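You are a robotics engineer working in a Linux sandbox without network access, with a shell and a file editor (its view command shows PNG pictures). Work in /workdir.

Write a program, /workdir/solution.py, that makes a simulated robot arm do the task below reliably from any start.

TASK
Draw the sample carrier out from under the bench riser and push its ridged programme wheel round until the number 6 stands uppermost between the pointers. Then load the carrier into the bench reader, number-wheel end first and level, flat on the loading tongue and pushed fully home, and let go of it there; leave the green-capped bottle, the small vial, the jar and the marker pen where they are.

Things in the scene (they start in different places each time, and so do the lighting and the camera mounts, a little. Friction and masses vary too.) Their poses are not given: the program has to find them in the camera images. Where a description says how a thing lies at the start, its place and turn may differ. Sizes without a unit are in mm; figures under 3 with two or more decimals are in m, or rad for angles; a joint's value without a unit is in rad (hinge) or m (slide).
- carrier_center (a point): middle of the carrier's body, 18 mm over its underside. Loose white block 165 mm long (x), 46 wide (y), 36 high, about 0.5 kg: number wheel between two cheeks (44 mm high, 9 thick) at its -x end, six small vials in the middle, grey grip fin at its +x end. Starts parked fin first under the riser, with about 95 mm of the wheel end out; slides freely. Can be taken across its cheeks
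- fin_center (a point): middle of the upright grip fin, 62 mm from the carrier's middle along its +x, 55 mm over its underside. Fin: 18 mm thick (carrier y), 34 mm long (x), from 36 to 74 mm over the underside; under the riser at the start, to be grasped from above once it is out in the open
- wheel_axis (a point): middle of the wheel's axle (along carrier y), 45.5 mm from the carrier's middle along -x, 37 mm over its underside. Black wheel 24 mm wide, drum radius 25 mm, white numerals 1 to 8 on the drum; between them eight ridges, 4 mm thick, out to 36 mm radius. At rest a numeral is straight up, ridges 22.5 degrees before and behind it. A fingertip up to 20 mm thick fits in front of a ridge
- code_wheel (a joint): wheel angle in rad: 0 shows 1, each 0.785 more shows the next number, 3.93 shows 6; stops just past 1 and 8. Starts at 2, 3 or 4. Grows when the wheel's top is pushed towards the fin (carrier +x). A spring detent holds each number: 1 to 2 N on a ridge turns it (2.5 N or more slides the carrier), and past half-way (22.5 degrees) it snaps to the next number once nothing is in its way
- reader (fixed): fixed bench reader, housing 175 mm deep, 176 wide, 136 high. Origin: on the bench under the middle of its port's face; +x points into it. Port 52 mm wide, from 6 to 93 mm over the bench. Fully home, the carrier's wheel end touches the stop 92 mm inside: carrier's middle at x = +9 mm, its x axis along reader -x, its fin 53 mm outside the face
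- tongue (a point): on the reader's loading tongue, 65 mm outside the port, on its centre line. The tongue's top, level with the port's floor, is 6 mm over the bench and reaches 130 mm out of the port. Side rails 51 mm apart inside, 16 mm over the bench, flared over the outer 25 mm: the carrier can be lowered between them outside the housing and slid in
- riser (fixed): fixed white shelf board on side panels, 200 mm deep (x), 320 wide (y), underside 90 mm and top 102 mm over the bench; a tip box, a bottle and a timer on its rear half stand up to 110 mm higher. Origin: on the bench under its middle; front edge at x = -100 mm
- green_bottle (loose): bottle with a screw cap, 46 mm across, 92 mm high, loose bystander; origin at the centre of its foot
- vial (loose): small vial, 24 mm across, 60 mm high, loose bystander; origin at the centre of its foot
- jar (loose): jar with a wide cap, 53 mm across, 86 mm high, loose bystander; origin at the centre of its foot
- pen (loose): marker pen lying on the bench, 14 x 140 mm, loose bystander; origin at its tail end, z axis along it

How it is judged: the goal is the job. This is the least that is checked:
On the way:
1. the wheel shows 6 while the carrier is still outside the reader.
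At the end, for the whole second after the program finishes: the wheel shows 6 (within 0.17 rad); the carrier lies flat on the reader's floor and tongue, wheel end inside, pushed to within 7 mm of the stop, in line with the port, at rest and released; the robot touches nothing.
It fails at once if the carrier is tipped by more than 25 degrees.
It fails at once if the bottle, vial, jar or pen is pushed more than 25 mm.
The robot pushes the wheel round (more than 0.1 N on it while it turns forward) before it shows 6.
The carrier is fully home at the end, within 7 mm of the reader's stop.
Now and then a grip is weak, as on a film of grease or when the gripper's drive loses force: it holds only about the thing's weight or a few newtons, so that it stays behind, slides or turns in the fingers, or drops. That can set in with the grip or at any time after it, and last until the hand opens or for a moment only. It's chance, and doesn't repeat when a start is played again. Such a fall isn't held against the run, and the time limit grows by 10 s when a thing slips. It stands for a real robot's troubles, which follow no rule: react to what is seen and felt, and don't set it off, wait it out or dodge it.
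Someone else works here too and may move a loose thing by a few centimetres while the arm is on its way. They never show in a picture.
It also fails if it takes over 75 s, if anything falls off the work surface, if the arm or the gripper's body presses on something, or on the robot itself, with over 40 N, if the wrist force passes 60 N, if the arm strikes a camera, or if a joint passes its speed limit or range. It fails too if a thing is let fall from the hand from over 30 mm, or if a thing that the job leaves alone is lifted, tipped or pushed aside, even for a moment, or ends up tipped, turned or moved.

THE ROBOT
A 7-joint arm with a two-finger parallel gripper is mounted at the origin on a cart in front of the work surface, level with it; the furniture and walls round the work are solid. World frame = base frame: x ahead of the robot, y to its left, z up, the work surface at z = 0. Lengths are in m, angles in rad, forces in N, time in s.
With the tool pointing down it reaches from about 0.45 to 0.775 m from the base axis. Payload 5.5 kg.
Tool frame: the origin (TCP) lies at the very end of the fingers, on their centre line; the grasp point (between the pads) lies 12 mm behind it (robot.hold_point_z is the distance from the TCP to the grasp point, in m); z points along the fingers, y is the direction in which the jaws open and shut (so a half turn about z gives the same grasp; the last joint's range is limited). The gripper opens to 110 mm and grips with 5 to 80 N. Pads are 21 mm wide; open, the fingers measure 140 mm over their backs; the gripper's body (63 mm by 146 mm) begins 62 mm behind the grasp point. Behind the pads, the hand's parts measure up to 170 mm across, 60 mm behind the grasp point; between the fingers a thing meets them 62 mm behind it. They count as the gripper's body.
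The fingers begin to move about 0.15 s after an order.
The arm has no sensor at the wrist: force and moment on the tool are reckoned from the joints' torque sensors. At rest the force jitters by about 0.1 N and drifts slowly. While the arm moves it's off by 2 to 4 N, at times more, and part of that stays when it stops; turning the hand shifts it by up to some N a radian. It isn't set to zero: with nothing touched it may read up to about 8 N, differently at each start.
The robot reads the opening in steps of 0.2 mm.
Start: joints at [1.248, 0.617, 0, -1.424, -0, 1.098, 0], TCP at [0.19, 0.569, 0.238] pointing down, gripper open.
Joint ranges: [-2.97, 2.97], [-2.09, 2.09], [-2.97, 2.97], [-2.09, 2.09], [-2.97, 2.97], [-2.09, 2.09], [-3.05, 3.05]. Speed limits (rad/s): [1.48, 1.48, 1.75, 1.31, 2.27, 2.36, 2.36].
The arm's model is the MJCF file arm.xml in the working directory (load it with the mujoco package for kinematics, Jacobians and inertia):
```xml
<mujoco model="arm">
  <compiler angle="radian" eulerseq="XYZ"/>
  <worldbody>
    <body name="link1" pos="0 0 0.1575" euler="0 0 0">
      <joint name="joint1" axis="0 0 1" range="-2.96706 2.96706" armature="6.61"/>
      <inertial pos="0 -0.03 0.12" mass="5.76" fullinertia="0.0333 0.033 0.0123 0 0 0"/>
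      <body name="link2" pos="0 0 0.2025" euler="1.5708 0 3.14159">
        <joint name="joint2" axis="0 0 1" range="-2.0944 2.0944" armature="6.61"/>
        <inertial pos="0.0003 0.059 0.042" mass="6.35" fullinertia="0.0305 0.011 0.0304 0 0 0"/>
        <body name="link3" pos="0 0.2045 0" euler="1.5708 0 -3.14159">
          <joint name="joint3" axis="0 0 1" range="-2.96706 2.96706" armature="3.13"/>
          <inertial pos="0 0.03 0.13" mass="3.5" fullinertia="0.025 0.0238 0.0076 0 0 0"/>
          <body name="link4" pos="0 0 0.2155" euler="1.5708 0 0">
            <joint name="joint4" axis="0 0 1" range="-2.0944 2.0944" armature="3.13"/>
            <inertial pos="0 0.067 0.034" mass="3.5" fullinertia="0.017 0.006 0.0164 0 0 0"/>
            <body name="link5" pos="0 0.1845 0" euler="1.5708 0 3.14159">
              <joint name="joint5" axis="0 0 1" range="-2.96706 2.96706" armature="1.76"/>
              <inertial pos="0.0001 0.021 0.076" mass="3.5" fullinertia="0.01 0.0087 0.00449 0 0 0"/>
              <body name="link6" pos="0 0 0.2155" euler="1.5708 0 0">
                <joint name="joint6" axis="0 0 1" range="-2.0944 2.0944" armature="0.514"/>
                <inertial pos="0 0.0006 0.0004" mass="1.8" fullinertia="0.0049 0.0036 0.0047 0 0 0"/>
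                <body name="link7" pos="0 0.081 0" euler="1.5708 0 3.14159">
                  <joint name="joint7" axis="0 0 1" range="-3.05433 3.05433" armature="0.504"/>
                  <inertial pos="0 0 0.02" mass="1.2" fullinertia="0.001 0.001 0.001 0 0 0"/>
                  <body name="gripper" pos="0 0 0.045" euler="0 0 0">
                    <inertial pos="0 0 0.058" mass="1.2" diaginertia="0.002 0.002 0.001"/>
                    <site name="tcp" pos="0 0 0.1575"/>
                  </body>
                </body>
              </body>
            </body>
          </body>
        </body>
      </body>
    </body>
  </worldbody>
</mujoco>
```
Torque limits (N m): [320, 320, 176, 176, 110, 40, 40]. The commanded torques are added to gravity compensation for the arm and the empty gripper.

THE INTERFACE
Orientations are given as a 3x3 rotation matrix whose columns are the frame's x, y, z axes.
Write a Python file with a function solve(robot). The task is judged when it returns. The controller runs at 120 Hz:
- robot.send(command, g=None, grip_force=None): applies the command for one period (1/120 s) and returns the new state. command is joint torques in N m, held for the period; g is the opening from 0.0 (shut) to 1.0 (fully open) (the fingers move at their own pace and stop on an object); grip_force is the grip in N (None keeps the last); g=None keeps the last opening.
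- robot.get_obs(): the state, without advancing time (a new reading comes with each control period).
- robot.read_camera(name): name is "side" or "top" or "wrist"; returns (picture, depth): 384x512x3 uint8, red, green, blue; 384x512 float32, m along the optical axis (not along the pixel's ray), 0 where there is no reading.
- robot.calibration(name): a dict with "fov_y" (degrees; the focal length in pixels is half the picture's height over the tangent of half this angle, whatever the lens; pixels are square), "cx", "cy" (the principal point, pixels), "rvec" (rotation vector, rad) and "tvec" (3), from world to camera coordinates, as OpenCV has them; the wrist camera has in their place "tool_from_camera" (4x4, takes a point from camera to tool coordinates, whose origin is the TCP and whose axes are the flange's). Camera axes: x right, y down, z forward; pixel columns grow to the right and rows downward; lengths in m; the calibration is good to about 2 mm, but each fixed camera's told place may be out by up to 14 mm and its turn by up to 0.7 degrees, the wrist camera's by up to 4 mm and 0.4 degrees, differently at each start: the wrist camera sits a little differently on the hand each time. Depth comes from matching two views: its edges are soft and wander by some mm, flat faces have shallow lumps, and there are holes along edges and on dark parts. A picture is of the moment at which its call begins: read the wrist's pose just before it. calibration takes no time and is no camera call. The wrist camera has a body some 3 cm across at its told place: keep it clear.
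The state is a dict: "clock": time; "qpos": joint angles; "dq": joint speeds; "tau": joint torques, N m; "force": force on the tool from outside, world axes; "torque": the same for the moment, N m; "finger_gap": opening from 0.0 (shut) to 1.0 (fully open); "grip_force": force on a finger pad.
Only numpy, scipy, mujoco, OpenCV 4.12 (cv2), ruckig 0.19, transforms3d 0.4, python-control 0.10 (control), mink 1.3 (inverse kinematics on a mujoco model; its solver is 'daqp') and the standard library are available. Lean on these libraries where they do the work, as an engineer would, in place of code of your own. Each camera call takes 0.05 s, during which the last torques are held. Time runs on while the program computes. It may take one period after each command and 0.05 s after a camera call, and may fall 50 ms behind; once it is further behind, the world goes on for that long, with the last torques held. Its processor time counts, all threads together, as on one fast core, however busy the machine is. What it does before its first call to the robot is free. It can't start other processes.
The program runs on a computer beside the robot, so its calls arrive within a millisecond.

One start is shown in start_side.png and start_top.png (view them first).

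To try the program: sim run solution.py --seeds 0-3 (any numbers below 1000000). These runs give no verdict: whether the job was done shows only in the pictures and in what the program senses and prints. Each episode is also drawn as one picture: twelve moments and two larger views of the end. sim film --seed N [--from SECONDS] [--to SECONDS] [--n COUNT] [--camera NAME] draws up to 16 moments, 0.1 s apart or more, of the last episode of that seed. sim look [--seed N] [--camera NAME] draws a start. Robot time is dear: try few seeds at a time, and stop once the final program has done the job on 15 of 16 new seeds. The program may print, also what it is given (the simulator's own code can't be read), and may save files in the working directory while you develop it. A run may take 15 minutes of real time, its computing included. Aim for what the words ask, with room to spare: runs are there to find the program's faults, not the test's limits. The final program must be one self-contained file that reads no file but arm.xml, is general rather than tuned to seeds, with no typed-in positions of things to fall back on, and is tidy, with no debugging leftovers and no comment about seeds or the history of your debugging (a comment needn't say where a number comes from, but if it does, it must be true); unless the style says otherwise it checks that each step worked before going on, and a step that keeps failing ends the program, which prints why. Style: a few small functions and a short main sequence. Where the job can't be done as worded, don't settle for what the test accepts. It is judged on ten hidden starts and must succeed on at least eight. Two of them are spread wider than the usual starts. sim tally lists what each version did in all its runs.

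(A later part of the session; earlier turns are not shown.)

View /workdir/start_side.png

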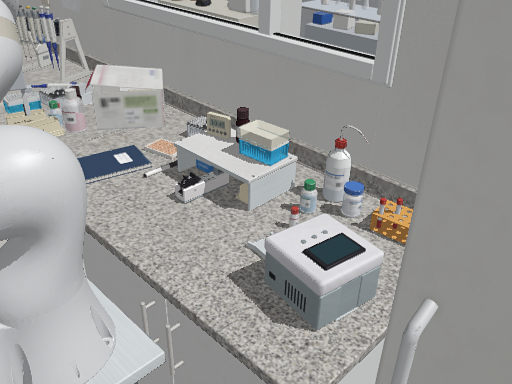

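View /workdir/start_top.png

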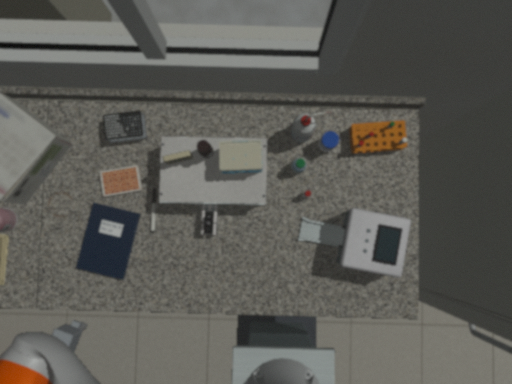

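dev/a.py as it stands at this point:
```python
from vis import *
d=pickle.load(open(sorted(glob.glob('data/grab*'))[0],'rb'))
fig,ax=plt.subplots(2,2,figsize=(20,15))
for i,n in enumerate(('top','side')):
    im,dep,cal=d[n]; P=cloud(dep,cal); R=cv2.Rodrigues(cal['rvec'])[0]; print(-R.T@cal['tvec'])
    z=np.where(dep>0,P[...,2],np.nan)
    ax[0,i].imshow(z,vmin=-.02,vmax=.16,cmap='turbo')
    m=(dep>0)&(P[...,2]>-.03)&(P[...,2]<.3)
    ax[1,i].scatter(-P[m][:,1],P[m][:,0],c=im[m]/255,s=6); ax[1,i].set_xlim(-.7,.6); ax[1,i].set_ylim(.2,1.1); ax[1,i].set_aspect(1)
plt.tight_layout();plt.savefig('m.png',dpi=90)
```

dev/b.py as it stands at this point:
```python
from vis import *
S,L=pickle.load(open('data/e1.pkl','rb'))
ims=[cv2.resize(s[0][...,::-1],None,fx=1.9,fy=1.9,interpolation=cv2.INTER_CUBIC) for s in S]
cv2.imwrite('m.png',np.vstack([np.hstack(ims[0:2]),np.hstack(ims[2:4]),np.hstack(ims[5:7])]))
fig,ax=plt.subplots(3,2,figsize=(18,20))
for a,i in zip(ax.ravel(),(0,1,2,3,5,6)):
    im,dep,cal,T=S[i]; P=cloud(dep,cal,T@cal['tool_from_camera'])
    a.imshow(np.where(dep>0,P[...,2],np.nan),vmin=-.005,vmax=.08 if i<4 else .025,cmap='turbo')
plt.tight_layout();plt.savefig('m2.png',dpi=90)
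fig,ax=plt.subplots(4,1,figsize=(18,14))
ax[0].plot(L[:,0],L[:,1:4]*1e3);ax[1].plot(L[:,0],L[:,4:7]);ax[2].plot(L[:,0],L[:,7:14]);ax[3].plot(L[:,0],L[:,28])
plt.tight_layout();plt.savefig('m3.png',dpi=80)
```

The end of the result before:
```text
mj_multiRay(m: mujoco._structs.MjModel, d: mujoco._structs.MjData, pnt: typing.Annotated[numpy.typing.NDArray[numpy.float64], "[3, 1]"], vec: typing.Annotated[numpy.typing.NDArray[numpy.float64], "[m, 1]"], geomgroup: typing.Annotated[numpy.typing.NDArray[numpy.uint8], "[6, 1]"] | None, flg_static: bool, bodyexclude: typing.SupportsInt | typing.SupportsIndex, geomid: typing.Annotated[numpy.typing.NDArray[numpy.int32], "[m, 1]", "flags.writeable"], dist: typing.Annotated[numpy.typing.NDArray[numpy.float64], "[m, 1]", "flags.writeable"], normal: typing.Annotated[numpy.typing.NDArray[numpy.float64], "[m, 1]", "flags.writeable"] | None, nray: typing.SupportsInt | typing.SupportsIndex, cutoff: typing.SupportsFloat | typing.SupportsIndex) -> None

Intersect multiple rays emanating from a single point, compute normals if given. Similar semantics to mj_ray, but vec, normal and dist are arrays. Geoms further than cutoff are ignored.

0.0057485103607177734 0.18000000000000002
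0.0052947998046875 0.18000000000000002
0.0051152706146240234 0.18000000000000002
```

```bash
cd /workdir; cat > solution.py <<'E'
"""Draw the sample carrier out, turn its wheel to 6 and load it into the reader.

Poses are 4x4 matrices in metres. The "hand" frame is the tool frame turned over, so that its
z axis points up; the wrist camera sits on its -x side. The carrier's frame lies in the middle
of its underside. Things are found by fitting their known shapes to depth pictures.
"""
import cv2
import mujoco
import numpy as np
from ruckig import ControlInterface, InputParameter, Ruckig, Trajectory
from scipy.spatial.transform import Rotation

cv2.setNumThreads(1)


class Failure(Exception):
    """A step could not be done."""


# ---------------------------------------------------------------- geometry

def pose(x=0., y=0., z=0., yaw=0., pitch=0., roll=0.):
    T = np.eye(4)
    T[:3, :3] = Rotation.from_euler('ZYX', [yaw, pitch, roll]).as_matrix()
    T[:3, 3] = x, y, z
    return T


def coords(T):
    """x, y, z, yaw, pitch, roll of a pose."""
    return np.r_[T[:3, 3], Rotation.from_matrix(T[:3, :3]).as_euler('ZYX')]


def level(T, z=0.):
    """The same place and heading, level at height z."""
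    x, y, _, yaw, _, _ = coords(T)
    return pose(x, y, z, yaw)


def apply(T, points):
    return points @ T[:3, :3].T + T[:3, 3]


def distance(A, B):
    return np.linalg.norm(A[:3, 3] - B[:3, 3])


inv = np.linalg.inv
TURN_OVER = np.diag([1., -1., -1., 1.])

WANTED_NUMBER = 6
HALF_LENGTH, HALF_WIDTH = .0825, .023               # carrier
WHEEL_X, DRUM_TOP = -.0455, .062
CHEEK_GAP, FIN_GAP = .046, .018
FIN_GRIP = pose(.059, 0, .042)                      # hand in the carrier's frame
WHEEL_VIEW = pose(WHEEL_X - .032, 0, .082, np.pi)
CARRY_HEIGHT = .023                                 # just over the rails
LANDING = pose(-.020 - HALF_LENGTH, 0, .006, np.pi)  # carrier in the reader's frame
HOME = pose(.009, 0, .006, np.pi)
TONGUE_VIEW = pose(-.15, 0, .13, np.pi)             # hand in the reader's frame
MIN_RADIUS, MAX_RADIUS = .422, .77                  # reach with the hand upright
ATTEMPTS = 4

# Hand stiffness along x, y, z (N/m) and about them (N m/rad).
STIFF = np.array([6000, 6000, 6000, 250, 250, 120.])
SEATING = np.array([2500, 700, 2000, 40, 40, 12.])
YIELDING = np.array([2500, 2500, 2000, 40, 4, 40.])


# ---------------------------------------------------------------- arm

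class Arm:
    """Cartesian impedance control of the hand; joint 3 is kept at zero."""

    def __init__(self, robot):
        self.model = mujoco.MjModel.from_xml_path('arm.xml')
        self.model.opt.gravity[:] = 0
        self.data = mujoco.MjData(self.model)
        self.robot, self.opening, self.squeeze = robot, .11, 70.
        self.sense()
        self.relax(STIFF)

    def sense(self, obs=None):
        self.obs = obs or self.robot.get_obs()
        self.data.qpos[:], self.data.qvel[:] = self.obs['qpos'], self.obs['dq']
        mujoco.mj_forward(self.model, self.data)
        self.hand = np.eye(4)
        self.hand[:3, :3] = self.data.site_xmat[0].reshape(3, 3) @ TURN_OVER[:3, :3]
        self.hand[:3, 3] = self.data.site_xpos[0]
        self.gap = .11 * self.obs['finger_gap']

    def relax(self, stiffness):
        """Change the stiffness and stay where the hand now is."""
        self.stiffness, self.target = stiffness, self.unwrapped(self.hand)

    @staticmethod
    def unwrapped(T):
        """Coordinates of a hand pose, with the yaw that the last joint can reach."""
        c = coords(T)
        bearing = np.arctan2(c[1], c[0])
        c[3] = bearing - (bearing - c[3]) % (2 * np.pi)
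        return c

    def tick(self, rate=np.zeros(6), accel=np.zeros(6)):
        """One control period towards self.target, which moves at the given rate."""
        self.sense()
        m, d, dq = self.model, self.data, self.obs['dq']
        J, dJ, M = np.zeros((7, 7)), np.zeros((7, 7)), np.zeros((7, 7))
        mujoco.mj_jacSite(m, d, J[:3], J[3:6], 0)
        mujoco.mj_jacDot(m, d, dJ[:3], dJ[3:6], self.hand[:3, 3], m.site_bodyid[0])
        J[6, 2] = 1
        mujoco.mj_fullM(m, d, M)
        goal = pose(*self.target)
        axes = np.eye(7)
        axes[:3, :3] = axes[3:6, 3:6] = goal[:3, :3]
        to_twist = np.eye(7, 6)
        to_twist[3:6, 3:6] = pose(yaw=self.target[3])[:3, 2::-1]
        turn = cv2.Rodrigues(goal[:3, :3] @ self.hand[:3, :3].T)[0].ravel()
        error = np.r_[self.target[:3] - self.hand[:3, 3], turn, -d.qpos[2]]
        Jinv = inv(J)
        mass = Jinv.T @ M @ Jinv
        root_k = axes * np.sqrt(np.r_[self.stiffness, 800]) @ axes.T
        values, vectors = np.linalg.eigh(inv(root_k) @ mass @ inv(root_k))
        damping = 1.6 * root_k @ (vectors * np.sqrt(values)) @ vectors.T @ root_k
        spring = root_k @ root_k @ error + damping @ (to_twist @ rate - J @ dq)
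        self.push = spring[:3]
        torque = J.T @ (spring + mass @ (to_twist @ accel - dJ @ dq)) + d.qfrc_bias
        self.sense(self.robot.send(torque, self.opening / .11, self.squeeze))

    def wait(self, seconds):
        end = self.obs['clock'] + seconds
        while self.obs['clock'] < end:
            self.tick()

    def move(self, T, speed=.25, max_force=25., holding=None):
        """Move in a straight line. Brakes and returns False if the hand has to push with more
        than max_force, or as soon as holding() turns false."""
        start = self.target.copy()
        span = self.unwrapped(T) - start
        radii = np.hypot(*(start[:2] + np.linspace(0, 1, 20)[:, None] * span[:2]).T)
        if radii.min() < MIN_RADIUS - .005 or radii.max() > MAX_RADIUS + .01:
            raise Failure('the next move is out of the reach of the arm')
        size = np.array([np.linalg.norm(span[:3]), np.linalg.norm(span[3:])]) + 1e-4
        plan, path = InputParameter(1), Trajectory(1)
        plan.target_position = [1.]
        plan.max_velocity = [min([speed, min(1.6, 10 * speed)] / size)]
        plan.max_acceleration = [min([1., 4.] / size)]
        plan.max_jerk = [min([8., 30.] / size)]
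        Ruckig(1).calculate(plan, path)
        self.sense()
        began, free = self.obs['clock'], True
        while True:
            t = min(self.obs['clock'] - began, path.duration)
            (s,), (v,), (a,) = path.at_time(t)
            self.target = start + s * span
            self.tick(v * span, a * span)
            if t == path.duration:
                return free
            if free and (np.linalg.norm(self.push) > max_force or holding and not holding()):
                self.sense()
                state = path.at_time(min(self.obs['clock'] - began, path.duration))
                plan.current_position, plan.current_velocity, plan.current_acceleration = state
                plan.control_interface = ControlInterface.Velocity
                plan.max_jerk = [3 * plan.max_jerk[0]]
                Ruckig(1).calculate(plan, path)
                began, free = self.obs['clock'], False
            self.sense()

    def go(self, T, speed=.25):
        """A move that should touch nothing."""
        if not self.move(T, speed):
            raise Failure('the hand ran into something')

    def rise(self, z):
        if self.target[2] < z - .002:
            self.go(level(pose(*self.target), z))

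    def set_gap(self, opening):
        self.opening = opening
        self.wait(.45)


# ---------------------------------------------------------------- shapes and pictures

class Shape:
    """A thing's visible form as MJCF geoms in mm, and the bands of height (m) that mark it."""

    def __init__(self, geoms, bands, cell):
        self.model = mujoco.MjModel.from_xml_string(
            f'<mujoco><default><geom type="box"/></default><worldbody>{geoms}</worldbody></mujoco>')
        self.data = mujoco.MjData(self.model)
        mujoco.mj_forward(self.model, self.data)
        self.bands, self.cell = bands, cell
        steps = np.arange(-.26, .26, .002)
        plan = np.stack(np.meshgrid(steps, steps, [0.]), -1)[:, :, 0]
        plan[..., 2] = np.maximum(100 * (1 - self.cast([0, 0, 100], plan - [0, 0, 100])), 0)
        solid = plan[plan[..., 2] > 0]
        self.low, self.high = solid.min(0) * [1, 1, 0], solid.max(0)
        self.radius = np.hypot(*solid.T[:2]).max() + .02
        heights = height_map(plan.reshape(-1, 3), self.radius, cell)
        outline = cv2.dilate(np.float32(heights > 0), np.ones((9, 9)))
        self.template = (2 * self.layers(heights) - 1) * outline[..., None]

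    def cast(self, origin, rays):
        """How far along each ray the shape is met, in ray lengths; inf if it is missed."""
        n = rays.size // 3
        hit = np.zeros(n)
        mujoco.mj_multiRay(self.model, self.data, 1e3 * np.array(origin, float),
                           1e3 * rays.astype(float).ravel(), None, 1, -1,
                           np.zeros(n, np.int32), hit, None, n, 1e9)
        return np.where(hit < 0, np.inf, hit).reshape(rays.shape[:-1])

    def layers(self, heights):
        return np.float32(np.dstack([(heights > a) & (heights < b) for a, b in self.bands]))


def height_map(points, radius, cell):
    """Highest point in each cell of a square grid round the origin; rows run along y."""
    half = round(radius / cell)
    index = np.rint(points[:, :2] / cell).astype(int) + half
    inside = ((index >= 0) & (index <= 2 * half)).all(1)
    heights = np.zeros((2 * half + 1,) * 2, np.float32)
    np.maximum.at(heights, (index[inside, 1], index[inside, 0]), np.float32(points[inside, 2]))
    return heights


CARRIER = Shape(
    '<geom pos="37.5 0 18" size="45 23 18"/> <geom pos="62 0 55" size="17 9 19"/>'
    '<geom type="cylinder" pos="-45.5 0 37" size="25 12" euler="90 0 0"/>'
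    + ''.join(f'<geom pos="-45 {y} 22" size="37.5 4.5 22"/>' for y in (-18.5, 18.5))
    + ''.join(f'<geom pos="-45.5 0 37" size="2 12 36" euler="0 {22.5 + 45 * i} 0"/>'
              for i in range(4)),
    bands=[(.024, .088), (.041, .088), (.057, .088)], cell=.003)
TONGUE_GEOMS = '<geom pos="-65 0 3" size="65 30 3"/>' + ''.join(
    f'<geom pos="-52.5 {28 * s} 8" size="52.5 2.5 8"/>'
    f'<geom pos="-117.5 {31 * s} 8" size="12.8 2.5 8" euler="0 0 {-13.5 * s}"/>' for s in (-1, 1))
READER = Shape(TONGUE_GEOMS + '<geom pos="87.5 0 68" size="87.5 88 68"/>',
               bands=[(.0035, .02), (.12, .155)], cell=.005)
HOUSING = Shape('<geom pos="0 0 68" size="87.5 88 68"/>', bands=[(.12, .155)], cell=.006)
RISER = Shape('<geom pos="0 0 96" size="100 160 6"/>', bands=[(.088, .118)], cell=.006)


class View:
    """One picture with its depth, and the pose of the camera that took it."""

    def __init__(self, picture, depth, lens, camera):
        self.picture, self.depth, self.camera = picture, depth, camera
        self.focal = depth.shape[0] / 2 / np.tan(np.radians(lens['fov_y']) / 2)
        self.centre = np.array([lens['cx'], lens['cy']])
        rows, columns = np.indices(depth.shape, np.float32)
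        self.rays = np.dstack([(columns - lens['cx']) / self.focal,
                               (rows - lens['cy']) / self.focal, np.ones_like(rows)])

    def points(self, frame=np.eye(4), step=1):
        """The surface seen, in the given frame, without the smear along depth edges."""
        smooth = cv2.medianBlur(self.depth, 3)
        jump = cv2.morphologyEx(smooth, cv2.MORPH_GRADIENT, np.ones((3, 3)))
        good = ((smooth > 0) & (jump < .03 * smooth + .004))[::step, ::step]
        return apply(inv(frame) @ self.camera,
                     self.rays[::step, ::step][good] * smooth[::step, ::step][good, None])

    def project(self, points):
        local = apply(inv(self.camera), points)
        return self.focal * local[..., :2] / np.maximum(local[..., 2:], .01) + self.centre

    def window(self, shape, T):
        """The part of the picture round a shape at pose T."""
        corners = np.stack(np.meshgrid(*zip(shape.low, shape.high)), -1).reshape(-1, 3)
        pixels = self.project(apply(T, corners))
        size = self.depth.shape[::-1]
        left, top = np.clip(pixels.min(0) - 14, 0, np.subtract(size, 8)).astype(int)
        right, bottom = np.clip(pixels.max(0) + 14, [left + 8, top + 8], size).astype(int)
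        return np.s_[top:bottom, left:right]

    def render(self, shape, T, window):
        local = inv(T) @ self.camera
        return np.float32(shape.cast(local[:3, 3], self.rays[window] @ local[:3, :3].T))

    def depth_of_height(self, z, window):
        return np.float32((z - self.camera[2, 3]) / (self.rays[window] @ self.camera[2, :3]))


def bench_correction(points, tolerance):
    """The small motion that brings the bench, as it was seen, to z = 0."""
    design, plane = np.c_[points[:, :2], np.ones(len(points))], np.zeros(3)
    for band in tolerance * np.array([1, .5, .25, .15]):
        near = abs(points[:, 2] - design @ plane) < band
        if near.sum() < 500:
            raise Failure('the bench is not in view')
        plane = np.linalg.lstsq(design[near], points[near, 2], rcond=None)[0]
    return pose(z=-plane[2], pitch=plane[0], roll=-plane[1])


def misfit(seen, expected):
    """Share of a shape's smooth, unhidden faces that are not seen at the expected depth."""
    expected = np.minimum(expected, 9)
    smooth = cv2.morphologyEx(expected, cv2.MORPH_GRADIENT, np.ones((7, 7))) < .009
    hidden = cv2.dilate(np.uint8((seen > 0) & (seen < expected - .025) & (expected < 9)),
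                        np.ones((7, 7)))
    wrong = abs(seen - expected)[smooth & (expected < 9) & (seen > 0) & (hidden == 0)] > .004
    return wrong.mean() if wrong.size > 200 else None


SEGMENTS = {'a': (0, 0, 1, 0), 'b': (1, 0, 1, 1), 'c': (1, 1, 1, 2), 'd': (0, 2, 1, 2),
            'e': (0, 1, 0, 2), 'f': (0, 0, 0, 1), 'g': (0, 1, 1, 1)}
NUMERALS = {1: 'bc', 2: 'abdeg', 3: 'abcdg', 4: 'bcfg', 5: 'acdfg', 6: 'acdefg', 7: 'abc',
            8: 'abcdefg'}


def read_number(view, carrier):
    """The seven-segment numeral on top of the wheel, or None if it isn't clear."""
    down, right = np.mgrid[-38:38, -32:32] / 4000
    spots = np.dstack([WHEEL_X - down, -right, np.full_like(down, DRUM_TOP)])
    pixels = np.float32(view.project(apply(carrier, spots)))
    patch = cv2.remap(np.float32(view.picture[..., 1]), pixels, None, cv2.INTER_LINEAR)
    patch = np.log(patch + 15)
    scores = {}
    for number, lit in NUMERALS.items():
        glyph = np.zeros((58, 46), np.float32)
        for x0, y0, x1, y1 in map(SEGMENTS.get, lit):
            glyph[5 + 20 * y0:13 + 20 * y1, 6 + 26 * x0:14 + 26 * x1] = 1
        glyph = cv2.GaussianBlur(glyph, (0, 0), 1.5)
        scores[number] = cv2.matchTemplate(patch, glyph, cv2.TM_CCOEFF_NORMED).max()
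    second, best = sorted(scores, key=scores.get)[-2:]
    return best if scores[best] > max(.65, scores[second] + .02) else None


# ---------------------------------------------------------------- perception

class Scene:
    """What the cameras have shown: the carrier, the reader and the obstacles on the bench."""

    MAP_RADIUS, MAP_CELL = 1., .004

    def __init__(self, arm):
        self.arm, self.lens = arm, arm.robot.calibration('wrist')
        self.mount = TURN_OVER @ self.lens['tool_from_camera']
        self.heights = height_map(np.zeros((0, 3)), self.MAP_RADIUS, self.MAP_CELL)
        self.carrier = self.reader = None

    def overview(self):
        """Rough poses of the riser and the reader's housing, from the top camera."""
        lens = self.arm.robot.calibration('top')
        camera = np.eye(4)
        camera[:3, :3], camera[:3, 3] = cv2.Rodrigues(lens['rvec'])[0], lens['tvec']
        view = View(*self.arm.robot.read_camera('top'), lens, inv(camera))
        view.camera = bench_correction(view.points(step=3), .035) @ view.camera
        workspace = pose(x=(MIN_RADIUS + MAX_RADIUS) / 2)
        return (self.search(view, RISER, workspace, .4, np.arange(-60, 61, 5)),
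                self.search(view, HOUSING, workspace, .5, np.arange(-45, 45, 6)))

    def snap(self):
        """A wrist picture taken at rest, with the hand blanked out of the depth."""
        self.arm.wait(.08)
        hand, half_gap = self.arm.hand, self.arm.gap / 2
        view = View(*self.arm.robot.read_camera('wrist'), self.lens, hand @ self.mount)
        self.arm.tick()
        view.raw_depth, view.depth = view.depth, view.depth.copy()
        blank = np.zeros(view.depth.shape, np.uint8)
        for xs, ys, zs in (((-.0105, .0105), (half_gap, half_gap + .015), (0, .08)),
                           ((-.0105, .0105), (-half_gap, -half_gap - .015), (0, .08)),
                           ((-.025, .025), (-.1, .1), (.077, .1))):
            corners = np.stack(np.meshgrid(xs, ys, zs), -1).reshape(-1, 3)
            pixels = np.int32(view.project(apply(hand, corners)))
            cv2.fillConvexPoly(blank, cv2.convexHull(pixels), 1)
        view.depth[cv2.dilate(blank, np.ones((11, 11))) > 0] = 0
        return view

    def calibrate(self, view):
        """Correct the wrist camera's mount: height and tilt by the bench, the rest by the
        faces of the open fingers."""
        hand = view.camera @ inv(self.mount)
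        view.camera = bench_correction(view.points(step=3), .012) @ view.camera
        x, y, z = View(None, view.raw_depth, self.lens, view.camera).points(hand).T
        fronts, insides = [], []
        for side in (-1, 1):
            beyond_pad = side * y - self.arm.gap / 2
            finger = (z > .032) & (z < .052) & (abs(beyond_pad - .007) < .014)
            front, inside = finger & (abs(x + .0105) < .006), finger & (abs(x - .003) < .005)
            if min(front.sum(), inside.sum()) < 50:
                raise Failure('the wrist camera does not see the fingers')
            fronts.append(np.median(x[front]))
            insides.append(np.median(y[inside]))
        fix = pose(-.0105 - np.mean(fronts), -np.mean(insides), 0,
                   (fronts[1] - fronts[0]) / (self.arm.gap + .018))
        self.mount = fix @ inv(hand) @ view.camera
        view.camera = hand @ self.mount

    def search(self, view, shape, guess, reach, turns):
        """Best match of a shape's plan view within reach of a guess, over turns in degrees."""
        heights = height_map(view.points(guess), reach + shape.radius, shape.cell)
        layers = shape.layers(cv2.morphologyEx(heights, cv2.MORPH_CLOSE, np.ones((2, 2))))
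        size, found = len(shape.template), []
        for turn in turns:
            self.arm.tick()
            spin = cv2.getRotationMatrix2D((size // 2,) * 2, -float(turn), 1)
            scores = cv2.matchTemplate(layers, cv2.warpAffine(shape.template, spin, (size,) * 2),
                                       cv2.TM_CCORR)
            _, score, _, place = cv2.minMaxLoc(scores)
            found.append((score, *(np.array(place) - len(scores) // 2) * shape.cell, turn))
        _, x, y, turn = max(found)
        return guess @ pose(x, y, 0, np.radians(turn))

    def fit(self, view, shape, T, heights, free=range(6), blurs=(5, 3, 2, 1.5, 1.2, 1.2)):
        """Refine a pose by matching rendered to seen depth between two heights. free picks
        among shifts along and turns about the shape's axes. None if the match is poor."""
        free = list(free)
        for blur in blurs:
            self.arm.tick()
            window = view.window(shape, T)
            floor, ceiling = (view.depth_of_height(z, window) for z in heights)
            seen = np.minimum(view.depth[window], floor)
            covered = cv2.dilate(np.uint8((seen > 0) & (seen < ceiling)), np.ones((7, 7)))
            valid = np.float32((seen > 0) & (covered == 0))
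            # Matching two views makes near things look about a pixel fatter.
            model = cv2.erode(np.clip(view.render(shape, T, window), ceiling, floor), np.ones((3, 3)))
            weight, residual, expected, solid = (
                cv2.GaussianBlur(a, (0, 0), blur)
                for a in (valid, valid * (seen - model), model, np.float32(model < floor - .001)))
            use = (weight > .6) & (solid > .03)
            use[1::2] = False
            if use.sum() < 200:
                return None
            slope_v, slope_u = (g[use] for g in np.gradient(expected))
            rays, depth = view.rays[window][use], cv2.erode(model, np.ones((5, 5)))[use]
            local = inv(T) @ view.camera
            flow = -view.focal / depth * np.array([slope_u, slope_v])
            normal = np.c_[flow.T, solid[use] - (flow.T * rays[:, :2]).sum(1)] @ local[:3, :3].T
            J = np.c_[normal, np.cross(apply(local, rays * depth[:, None]), normal)][:, free]
            r = residual[use] / weight[use]
            spread = blur ** 2 * (.001 ** 2 + slope_u ** 2 + slope_v ** 2)
            w = 1 / (spread + r ** 2)
            step = np.zeros(6)
            step[free] = np.linalg.solve(J.T * w @ J + 1e3 * np.eye(len(free)), J.T * w @ r)
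            T = T @ pose(*step[:3], *step[:2:-1])
        wrong = misfit(seen * valid, np.where(model < floor - .001, model, np.inf))
        return T if wrong is not None and wrong < .1 else None

    def fit_carrier(self, view, guess):
        return self.fit(view, CARRIER, guess, (.02, max(guess[2, 3], .002) + .085))

    def find_carrier(self, view=None, reach=.07):
        """Update the pose of the loose carrier, and note whatever else stands in the view."""
        view = view or self.snap()
        found = self.fit_carrier(view, self.carrier)
        if found is None:
            guess = self.search(view, CARRIER, self.carrier, reach, np.arange(-32, 33, 4))
            found = self.fit_carrier(view, guess)
        if found is None:
            raise Failure('the carrier is not to be seen')
        self.carrier = found
        self.note_obstacles(view)
        return view

    def find_tongue(self, view):
        found = self.fit(view, READER, self.reader, (.002, .03), free=(0, 1, 5))
        if found is None:
            raise Failure("the reader's tongue is not to be seen")
        self.reader = found

    def note_obstacles(self, view):
        points = view.points(self.carrier)
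        own = (abs(points) < [HALF_LENGTH + .01, HALF_WIDTH + .01, .085]).all(1)
        seen = height_map(apply(self.carrier, points[~own]), self.MAP_RADIUS, self.MAP_CELL)
        self.heights = np.maximum(self.heights, seen)
        self.arm.tick()

    def clearance(self, height):
        """A function from places (x + iy) to their distance from anything above a height."""
        free = np.uint8(self.heights <= height)
        gaps = self.MAP_CELL * (cv2.distanceTransform(free, cv2.DIST_L2, 5) - .5)

        def lookup(places):
            index = (places + self.MAP_RADIUS * (1 + 1j)) / self.MAP_CELL + (.5 + .5j)
            return gaps.take(index.imag.astype(int) * len(gaps) + index.real.astype(int), mode='clip')
        return lookup

    def grip_watch(self, width):
        """The hand's pose on the held carrier, and a test that the carrier stays so."""
        arm, view = self.arm, self.snap()
        found = self.fit_carrier(view, self.carrier)
        if found is None or abs(arm.gap - width) > .003:
            return None, None
        self.carrier, window = found, view.window(CARRIER, found)
        expected = view.render(CARRIER, found, window)
        expected[(view.depth[window] == 0) & (view.raw_depth[window] > 0)] = np.inf
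        due = arm.obs['clock'] + .2

        def holding():
            nonlocal due
            if abs(arm.gap - width) > .003:
                return False
            if arm.obs['clock'] < due:
                return True
            due = arm.obs['clock'] + .25
            return (misfit(arm.robot.read_camera('wrist')[1][window], expected) or 0) < .08
        return inv(found) @ view.camera @ inv(self.mount), holding
E
```

```bash
cd /workdir; python - <<'E'
s=open('solution.py').read()
s=s.replace('''        points = view.points(self.carrier)
        own = (abs(points) < [HALF_LENGTH + .01, HALF_WIDTH + .01, .085]).all(1)
        seen = height_map(apply(self.carrier, points[~own]), self.MAP_RADIUS, self.MAP_CELL)
''','''        """Add all but the carrier and the tongue to the height map."""
        points = view.points(step=2)
        for T, half_size in ((self.carrier, [HALF_LENGTH + .01, HALF_WIDTH + .01, .085]),
                             (self.reader @ pose(-.07), [.07, .046, .022])):
            points = points[(abs(apply(inv(T), points)) > half_size).any(1)]
        seen = height_map(points, self.MAP_RADIUS, self.MAP_CELL)
''')
s+='''

# ---------------------------------------------------------------- planning in the bench plane
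# A place is a complex number x + iy; a spot is a (place, yaw) pair for the carrier.

def outline(half_x, half_y, nx, ny):
    along, across = np.linspace(-half_x, half_x, nx), np.linspace(-half_y, half_y, ny)[1:-1]
    return np.r_[along + 1j * half_y, along - 1j * half_y, half_x + 1j * across, 1j * across - half_x]


CARRIER_OUTLINE = outline(HALF_LENGTH, HALF_WIDTH, 8, 3)
HAND_OUTLINE = outline(.032, .085, 2, 5)
FINGER_BACKS = np.array([.04j, -.04j])


def spot_of(T):
    x, y, _, yaw, _, _ = coords(T)
    return np.array(x + 1j * y), np.array(yaw)


def seen_from(T, places):
    origin, yaw = spot_of(T)
    return (places - origin) * np.exp(-1j * yaw)


def tongue_gap(scene, places):
    """Distance from the loading tongue."""
    p = seen_from(scene.reader @ pose(-.065), places)
    return np.hypot(np.maximum(abs(p.real) - .066, 0), np.maximum(abs(p.imag) - .036, 0))


def sweep(start, end, grip, steps=12):
    """Hand places and the carrier's headings while the hand goes straight from spot to spot."""
    s = np.linspace(0, 1, steps)[:, None, None]
    a, b = (np.atleast_1d(place + grip[0, 3] * np.exp(1j * yaw))[:, None] for place, yaw in (start, end))
    turn = np.angle(np.exp(1j * np.atleast_1d(end[1] - start[1])))[:, None]
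    return a + s * (b - a), np.exp(1j * (np.atleast_1d(start[1])[:, None] + s * turn))


def leg_cost(scene, start, end, grip, lifted):
    """How close a leg comes to obstacles; inf if it meets one or leaves the arm's reach."""
    hand, heading = sweep(start, end, grip)
    low, tall = scene.clearance(.006), scene.clearance(grip[2, 3] + .064)
    body = hand + (CARRIER_OUTLINE - grip[0, 3]) * heading
    gap = np.minimum(low(body).min(2), tall(hand + HAND_OUTLINE * heading).min(2))
    gap = np.minimum(gap, scene.clearance(grip[2, 3] - .003)(hand + FINGER_BACKS * heading).min(2))
    scene.arm.tick()
    over_tongue = tongue_gap(scene, body)
    if lifted:
        # A carrier that slips while it is askew over the rails comes to lie badly.
        askew = np.maximum(abs(seen_from(scene.reader, body).imag).max(2) - HALF_WIDTH - .003, 0)
        cost = ((over_tongue == 0).any(2) * np.minimum(askew / .02, 1)).mean(0)
    else:
        gap, cost = np.minimum(gap, over_tongue.min(2)), 0
    cost = cost + 10 * (np.maximum(1 - gap / .035, 0) ** 2).mean(0)
    cost += (1 if lifted else .3) * 3 * abs(hand[-1, :, 0] - hand[0, :, 0])
    cost += (1 if lifted else .1) * abs(np.angle(heading[-1, :, 0] / heading[0, :, 0]))
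    blocked = (gap[1:] < np.minimum(gap[0], .006)).any(0) | (abs(hand) < MIN_RADIUS).any((0, 2))
    scene.arm.tick()
    return np.where(blocked, np.inf, cost)


def best_stop(scene, start, grip, lifted):
    """The best level pose for the carrier on its way from start to the landing place."""
    out, side, turn = (a.ravel() for a in np.meshgrid(
        np.arange(0, .29, .025), np.arange(-6, 7) * .025, np.radians([-50, -30, -15, 0, 15])))
    landing = spot_of(scene.reader @ LANDING)
    places, yaws = landing[0] + (out + 1j * side) * np.exp(1j * landing[1]), landing[1] + turn
    places, yaws = np.append(places, spot_of(start)[0]), np.append(yaws, spot_of(start)[1])
    fin, wheel = (places + T[0, 3] * np.exp(1j * yaws) for T in (FIN_GRIP, WHEEL_VIEW))
    usable = np.angle(np.exp(1j * yaws) / fin) > .2         # range of the last joint
    if not lifted:
        usable &= np.minimum(abs(fin), abs(wheel)) > MIN_RADIUS + .015
    stops = places[usable], yaws[usable]
    cost = (leg_cost(scene, spot_of(start), stops, grip, lifted)
            + leg_cost(scene, stops, landing, FIN_GRIP, True))
    if not np.isfinite(cost).any():
        raise Failure('there is no clear way to the reader')
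    best = cost.argmin()
    return pose(stops[0][best].real, stops[0][best].imag, 0, stops[1][best])


def cheek_grip(scene):
    """A grip across the cheeks that keeps the hand off the riser."""
    place, yaw = spot_of(scene.carrier)
    tall = scene.clearance(.084)
    for x in np.arange(-.04, -.076, -.005):
        if tall(place + (x + HAND_OUTLINE) * np.exp(1j * yaw)).min() > .012:
            break
    return pose(x, 0, .02, np.pi)


def drawn_out(scene, grip):
    """Where the carrier is clear of the riser when it is drawn along its own axis."""
    place, yaw = spot_of(scene.carrier)
    pulls = np.arange(0, .17, .004)
    places = place - pulls * np.exp(1j * yaw)
    gaps = scene.clearance(.006)(places[:, None] + CARRIER_OUTLINE * np.exp(1j * yaw)).min(1)
    gaps[abs(places + grip[0, 3] * np.exp(1j * yaw)) < MIN_RADIUS + .001] = -1
    if gaps.max() < .002:
        raise Failure('there is no room to draw the carrier out')
    return level(scene.carrier) @ pose(-pulls[np.minimum(gaps, .028).argmax()])


# ---------------------------------------------------------------- steps

def survey(arm, scene):
    """Find things roughly from above, then with the wrist camera."""
    riser, housing = scene.overview()
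    scene.carrier = riser @ pose(-.1125)
    x, y = (.65 * scene.carrier + .35 * housing)[:2, 3]
    arm.go(pose(np.clip(x - .08, .42, .6), y, .32, np.pi), speed=.4)
    view = scene.snap()
    scene.calibrate(view)
    sides = [scene.search(view, READER, housing @ pose(yaw=np.pi / 2 * k) @ pose(-.0875), .05,
                          (-6, -3, 0, 3, 6)) for k in range(4)]
    scene.reader = max(sides, key=lambda side: side[1])[0]
    scene.find_tongue(view)
    scene.find_carrier(view, reach=.12)


def hover(arm, scene, offset):
    """Bring the hand to an offset from the carrier, following it if it has been moved."""
    for _ in range(ATTEMPTS + 1):
        goal = level(scene.carrier, scene.carrier[2, 3]) @ offset
        arm.go(goal)
        view = scene.find_carrier()
        if distance(goal, scene.carrier @ offset) < .008:
            return view
    raise Failure('the carrier does not keep still')


def close_on(arm, scene, grip):
    """Go down to a grip on the carrier and shut the fingers; False if it isn't there."""
    if not arm.move(scene.carrier @ grip, speed=.12, max_force=15):
        return False
    scene.find_carrier()
    if distance(arm.hand, scene.carrier @ grip) > .005:
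        return False
    arm.set_gap(0)
    return True


def let_go(arm, opening):
    arm.set_gap(opening)
    arm.relax(STIFF)


def draw_out(arm, scene):
    """Slide the carrier by its cheeks from under the riser to a spot near the reader."""
    for _ in range(ATTEMPTS):
        arm.opening = CHEEK_GAP + .022
        hover(arm, scene, pose(-.075, 0, .095, np.pi))
        grip = cheek_grip(scene)
        clear = drawn_out(scene, grip)
        stop = best_stop(scene, clear, grip, lifted=False)
        arm.go(level(scene.carrier @ grip, .085))
        done = False
        if close_on(arm, scene, grip):
            held, holding = scene.grip_watch(CHEEK_GAP)
            done = holding and all(arm.move(level(T @ grip, grip[2, 3]), .14, holding=holding)
                                   for T in (clear, stop))
            scene.carrier = level(arm.hand @ inv(grip))
            let_go(arm, CHEEK_GAP + .016)
        arm.rise(.085)
        scene.find_carrier()
        if done and distance(scene.carrier, stop) < .012:
            return
        print('The carrier did not come along; taking it again.')
    raise Failure('the carrier could not be drawn out')


def turn_wheel(arm, scene):
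    """Push one ridge at a time over the top with the shut fingers, reading the wheel between."""
    arm.opening = 0
    for _ in range(10):
        number = read_number(hover(arm, scene, WHEEL_VIEW), scene.carrier)
        print('The wheel shows', number)
        if number == WANTED_NUMBER:
            return
        if number is None:
            continue
        way = np.sign(WANTED_NUMBER - number)
        # The fingertip rises as the ridge's tip does, so that it hardly rubs on it.
        for x, z, speed in ((-.031, .078, .2), (-.030, .0635, .1), (-.005, .068, .05),
                            (-.006, .08, .1)):
            if not arm.move(level(scene.carrier) @ pose(WHEEL_X + way * x, 0, z, np.pi), speed, 10):
                arm.rise(WHEEL_VIEW[2, 3])
                break
    raise Failure(f'the wheel could not be set to {WANTED_NUMBER}')


def look_at_tongue(arm, scene):
    arm.rise(TONGUE_VIEW[2, 3])
    arm.go(scene.reader @ TONGUE_VIEW)
    return scene.snap()


def between_rails(scene):
    x, y, z, yaw, pitch, roll = coords(inv(scene.reader @ LANDING) @ scene.carrier)
    return x < .03 and abs(y) < .005 and abs(z) < .003 and np.abs([yaw, pitch, roll]).max() < .05


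def carry(arm, scene):
    """Lift the held carrier just over the rails and lower it between them."""
    stop = best_stop(scene, scene.carrier, FIN_GRIP, lifted=True)
    for goals, speed in (([scene.carrier], .06), ([stop, scene.reader @ LANDING], .14)):
        grip, holding = scene.grip_watch(FIN_GAP)
        for goal in goals:
            if not (holding and arm.move(level(goal, CARRY_HEIGHT) @ grip, speed, 20, holding)):
                return False
        scene.carrier = arm.hand @ inv(grip)
    grip, holding = scene.grip_watch(FIN_GAP)
    if not (holding and arm.move(level(scene.reader @ LANDING, CARRY_HEIGHT) @ grip, .05, 15)):
        return False
    arm.stiffness = SEATING
    arm.move(scene.reader @ LANDING @ grip, .03, 15)
    arm.wait(.1)
    scene.carrier = arm.hand @ inv(grip)
    return between_rails(scene)


def push_home(arm, scene):
    """Slide the held carrier along the tongue until it meets the stop."""
    grip, holding = scene.grip_watch(FIN_GAP)
    if holding:
        arm.stiffness = SEATING
        home = scene.reader @ HOME
        if (inv(home) @ scene.carrier)[0, 3] < .008 or arm.move(home @ pose(.006) @ grip, .08, 20, holding):
            arm.move(home @ pose(-.008) @ grip, .015, 14)
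        arm.wait(.15)
        scene.carrier = arm.hand @ inv(grip)


def set_down(arm, scene):
    """Lower whatever is left of the grip until the carrier rests, and ease the fingers off."""
    arm.stiffness = YIELDING
    arm.move(level(arm.hand, FIN_GRIP[2, 3]), .03, 8)
    let_go(arm, FIN_GAP + .008)
    scene.carrier = arm.hand @ inv(FIN_GRIP)


def load(arm, scene):
    """Take the carrier by its fin into the reader, let go, and see that it is home."""
    arm.opening = FIN_GAP + .02
    scene.find_tongue(view := look_at_tongue(arm, scene))
    scene.note_obstacles(view)
    for _ in range(ATTEMPTS + 1):
        if not between_rails(scene) and distance(arm.hand, scene.carrier @ FIN_GRIP) > .02:
            arm.rise(.1)
            arm.opening = FIN_GAP + .02
            hover(arm, scene, pose(z=.055) @ FIN_GRIP)
        elif arm.hand[2, 3] > .09:
            arm.go(scene.carrier @ pose(z=.05) @ FIN_GRIP)
        if not close_on(arm, scene, FIN_GRIP):
            arm.rise(.1)
        elif between_rails(scene) or carry(arm, scene):
            push_home(arm, scene)
            let_go(arm, FIN_GAP + .02)
            scene.find_carrier(look_at_tongue(arm, scene))
            short = (inv(scene.reader @ HOME) @ scene.carrier)[0, 3]
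            print(f'The carrier is {1e3 * short:.1f} mm short of the stop.')
            if between_rails(scene) and short < .003:
                return
        else:
            print('The carrier slipped or caught; setting it down.')
            set_down(arm, scene)
            scene.find_carrier()
    raise Failure('the carrier could not be loaded')


def solve(robot):
    arm = Arm(robot)
    scene = Scene(arm)
    try:
        survey(arm, scene)
        draw_out(arm, scene)
        turn_wheel(arm, scene)
        load(arm, scene)
        print('Done.')
    except Failure as reason:
        print('Stopped:', reason)
    arm.wait(.2)
'''
s=s.replace('''        _, x, y, turn = max(found)
        return guess @ pose(x, y, 0, np.radians(turn))''','''        score, x, y, turn = max(found)
        return guess @ pose(x, y, 0, np.radians(turn)), score''')
s=s.replace("np.arange(-60, 61, 5)),","np.arange(-60, 61, 5))[0],").replace("np.arange(-45, 45, 6)))","np.arange(-45, 45, 6))[0])").replace("guess = self.search(view, CARRIER","guess, _ = self.search(view, CARRIER")
open('solution.py','w').write(s)
E
cat > dev/offline.py <<'E'
import sys,pickle,glob,time; sys.path.insert(0,'.'); sys.path.insert(0,'dev')
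from solution import *
import solution as S_
np.set_printoptions(precision=2,suppress=True,linewidth=150)
def show(T): return None if T is None else coords(T)*[1e3,1e3,1e3,57.3,57.3,57.3]
class FA:
    gap=.11
    def tick(s): pass
    def wait(s,t): pass
E
cat > dev/o1.py <<'E'
from offline import *
d=pickle.load(open(sorted(glob.glob('data/grab*'))[0],'rb')); Sh,L=pickle.load(open('data/e1.pkl','rb'))
class R:
    def calibration(s,n): return d[n][2]
    def read_camera(s,n): return d[n][:2] if n=='top' else s.cur[:2]
a=FA(); a.robot=R(); sc=Scene(a)
t=time.time(); riser,h=sc.overview(); print(show(riser),show(h),time.time()-t)
gaps=[.11,.11,.077,0,.11,.044,.0176,.0176]
def snap(i):
    a.robot.cur=Sh[i]; a.hand=Sh[i][3]@TURN_OVER; a.gap=gaps[i]; return sc.snap()
v=snap(0); m0=sc.mount.copy(); sc.calibrate(v); print(show(sc.mount@inv(m0)))
t=time.time()
sides=[sc.search(v,READER,h@pose(yaw=np.pi/2*k)@pose(-.0875),.05,(-6,-3,0,3,6)) for k in range(4)]
for s in sides: print(show(s[0]),s[1])
print(time.time()-t)
sc.reader=max(sides,key=lambda s:s[1])[0]
for i in (0,4,5,6):
    t=time.time(); print(i,show(sc.fit(snap(i),READER,sc.reader,(.002,.03),free=(0,1,5))),time.time()-t)
sc.carrier=riser@pose(-.1125)
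for i in (0,1,2,3,4,7):
    t=time.time()
    try: v=sc.find_carrier(snap(i)); print(i,show(sc.carrier),read_number(v,sc.carrier),time.time()-t)
    except Failure as e: print(i,e)
g=cheek_grip(sc); c=drawn_out(sc,g); t=time.time(); print(show(g),show(c),show(best_stop(sc,c,g,False)),time.time()-t)
E
python dev/o1.py
```

```text
[728. 168.   0.  10.   0.   0.] [ 494. -204.    0.    9.    0.    0.] 0.06748771667480469
[-1.87 -1.86  0.43 -0.13  0.04  0.39]
[ 366.01 -274.89    0.      3.      0.      0.  ] -58.71875
[ 466.13 -347.63    0.     96.01    0.      0.  ] -71.3046875
[ 637.63 -231.87    0.   -165.01    0.      0.  ] -79.78125
[ 482.66 -132.39    0.    -87.01    0.      0.  ] 157.578125
0.0659947395324707
0 None 0.032675743103027344
4 [ 476.7  -133.97    0.    -85.44    0.      0.  ] 0.01726078987121582
5 [ 476.38 -132.77    0.    -85.98    0.      0.  ] 0.06377172470092773
6 None 0.09127593040466309
0 [608.95 160.22  -0.44  11.41  -2.66   1.63] 3 0.09386134147644043
1 [607.66 159.65   0.27  11.68  -1.25   0.29] 3 0.04652285575866699
2 [607.11 158.85  -0.01  11.07  -0.6   -0.1 ] 3 0.05442667007446289
3 [607.68 159.62   0.34  11.56  -1.2    0.19] 3 0.0437624454498291
4 [608.51 160.79  -0.31  11.6   -1.6   -0.92] 3 0.03139472007751465
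7 [608.57 160.97  -0.35  11.7   -1.57  -1.02] 3 0.0327000617980957
[-45.     0.    20.   180.01   0.     0.  ] [502.81 139.06   0.    11.7    0.     0.  ] [494.41 121.07   0.    93.01   0.     0.  ] 0.019545316696166992
```

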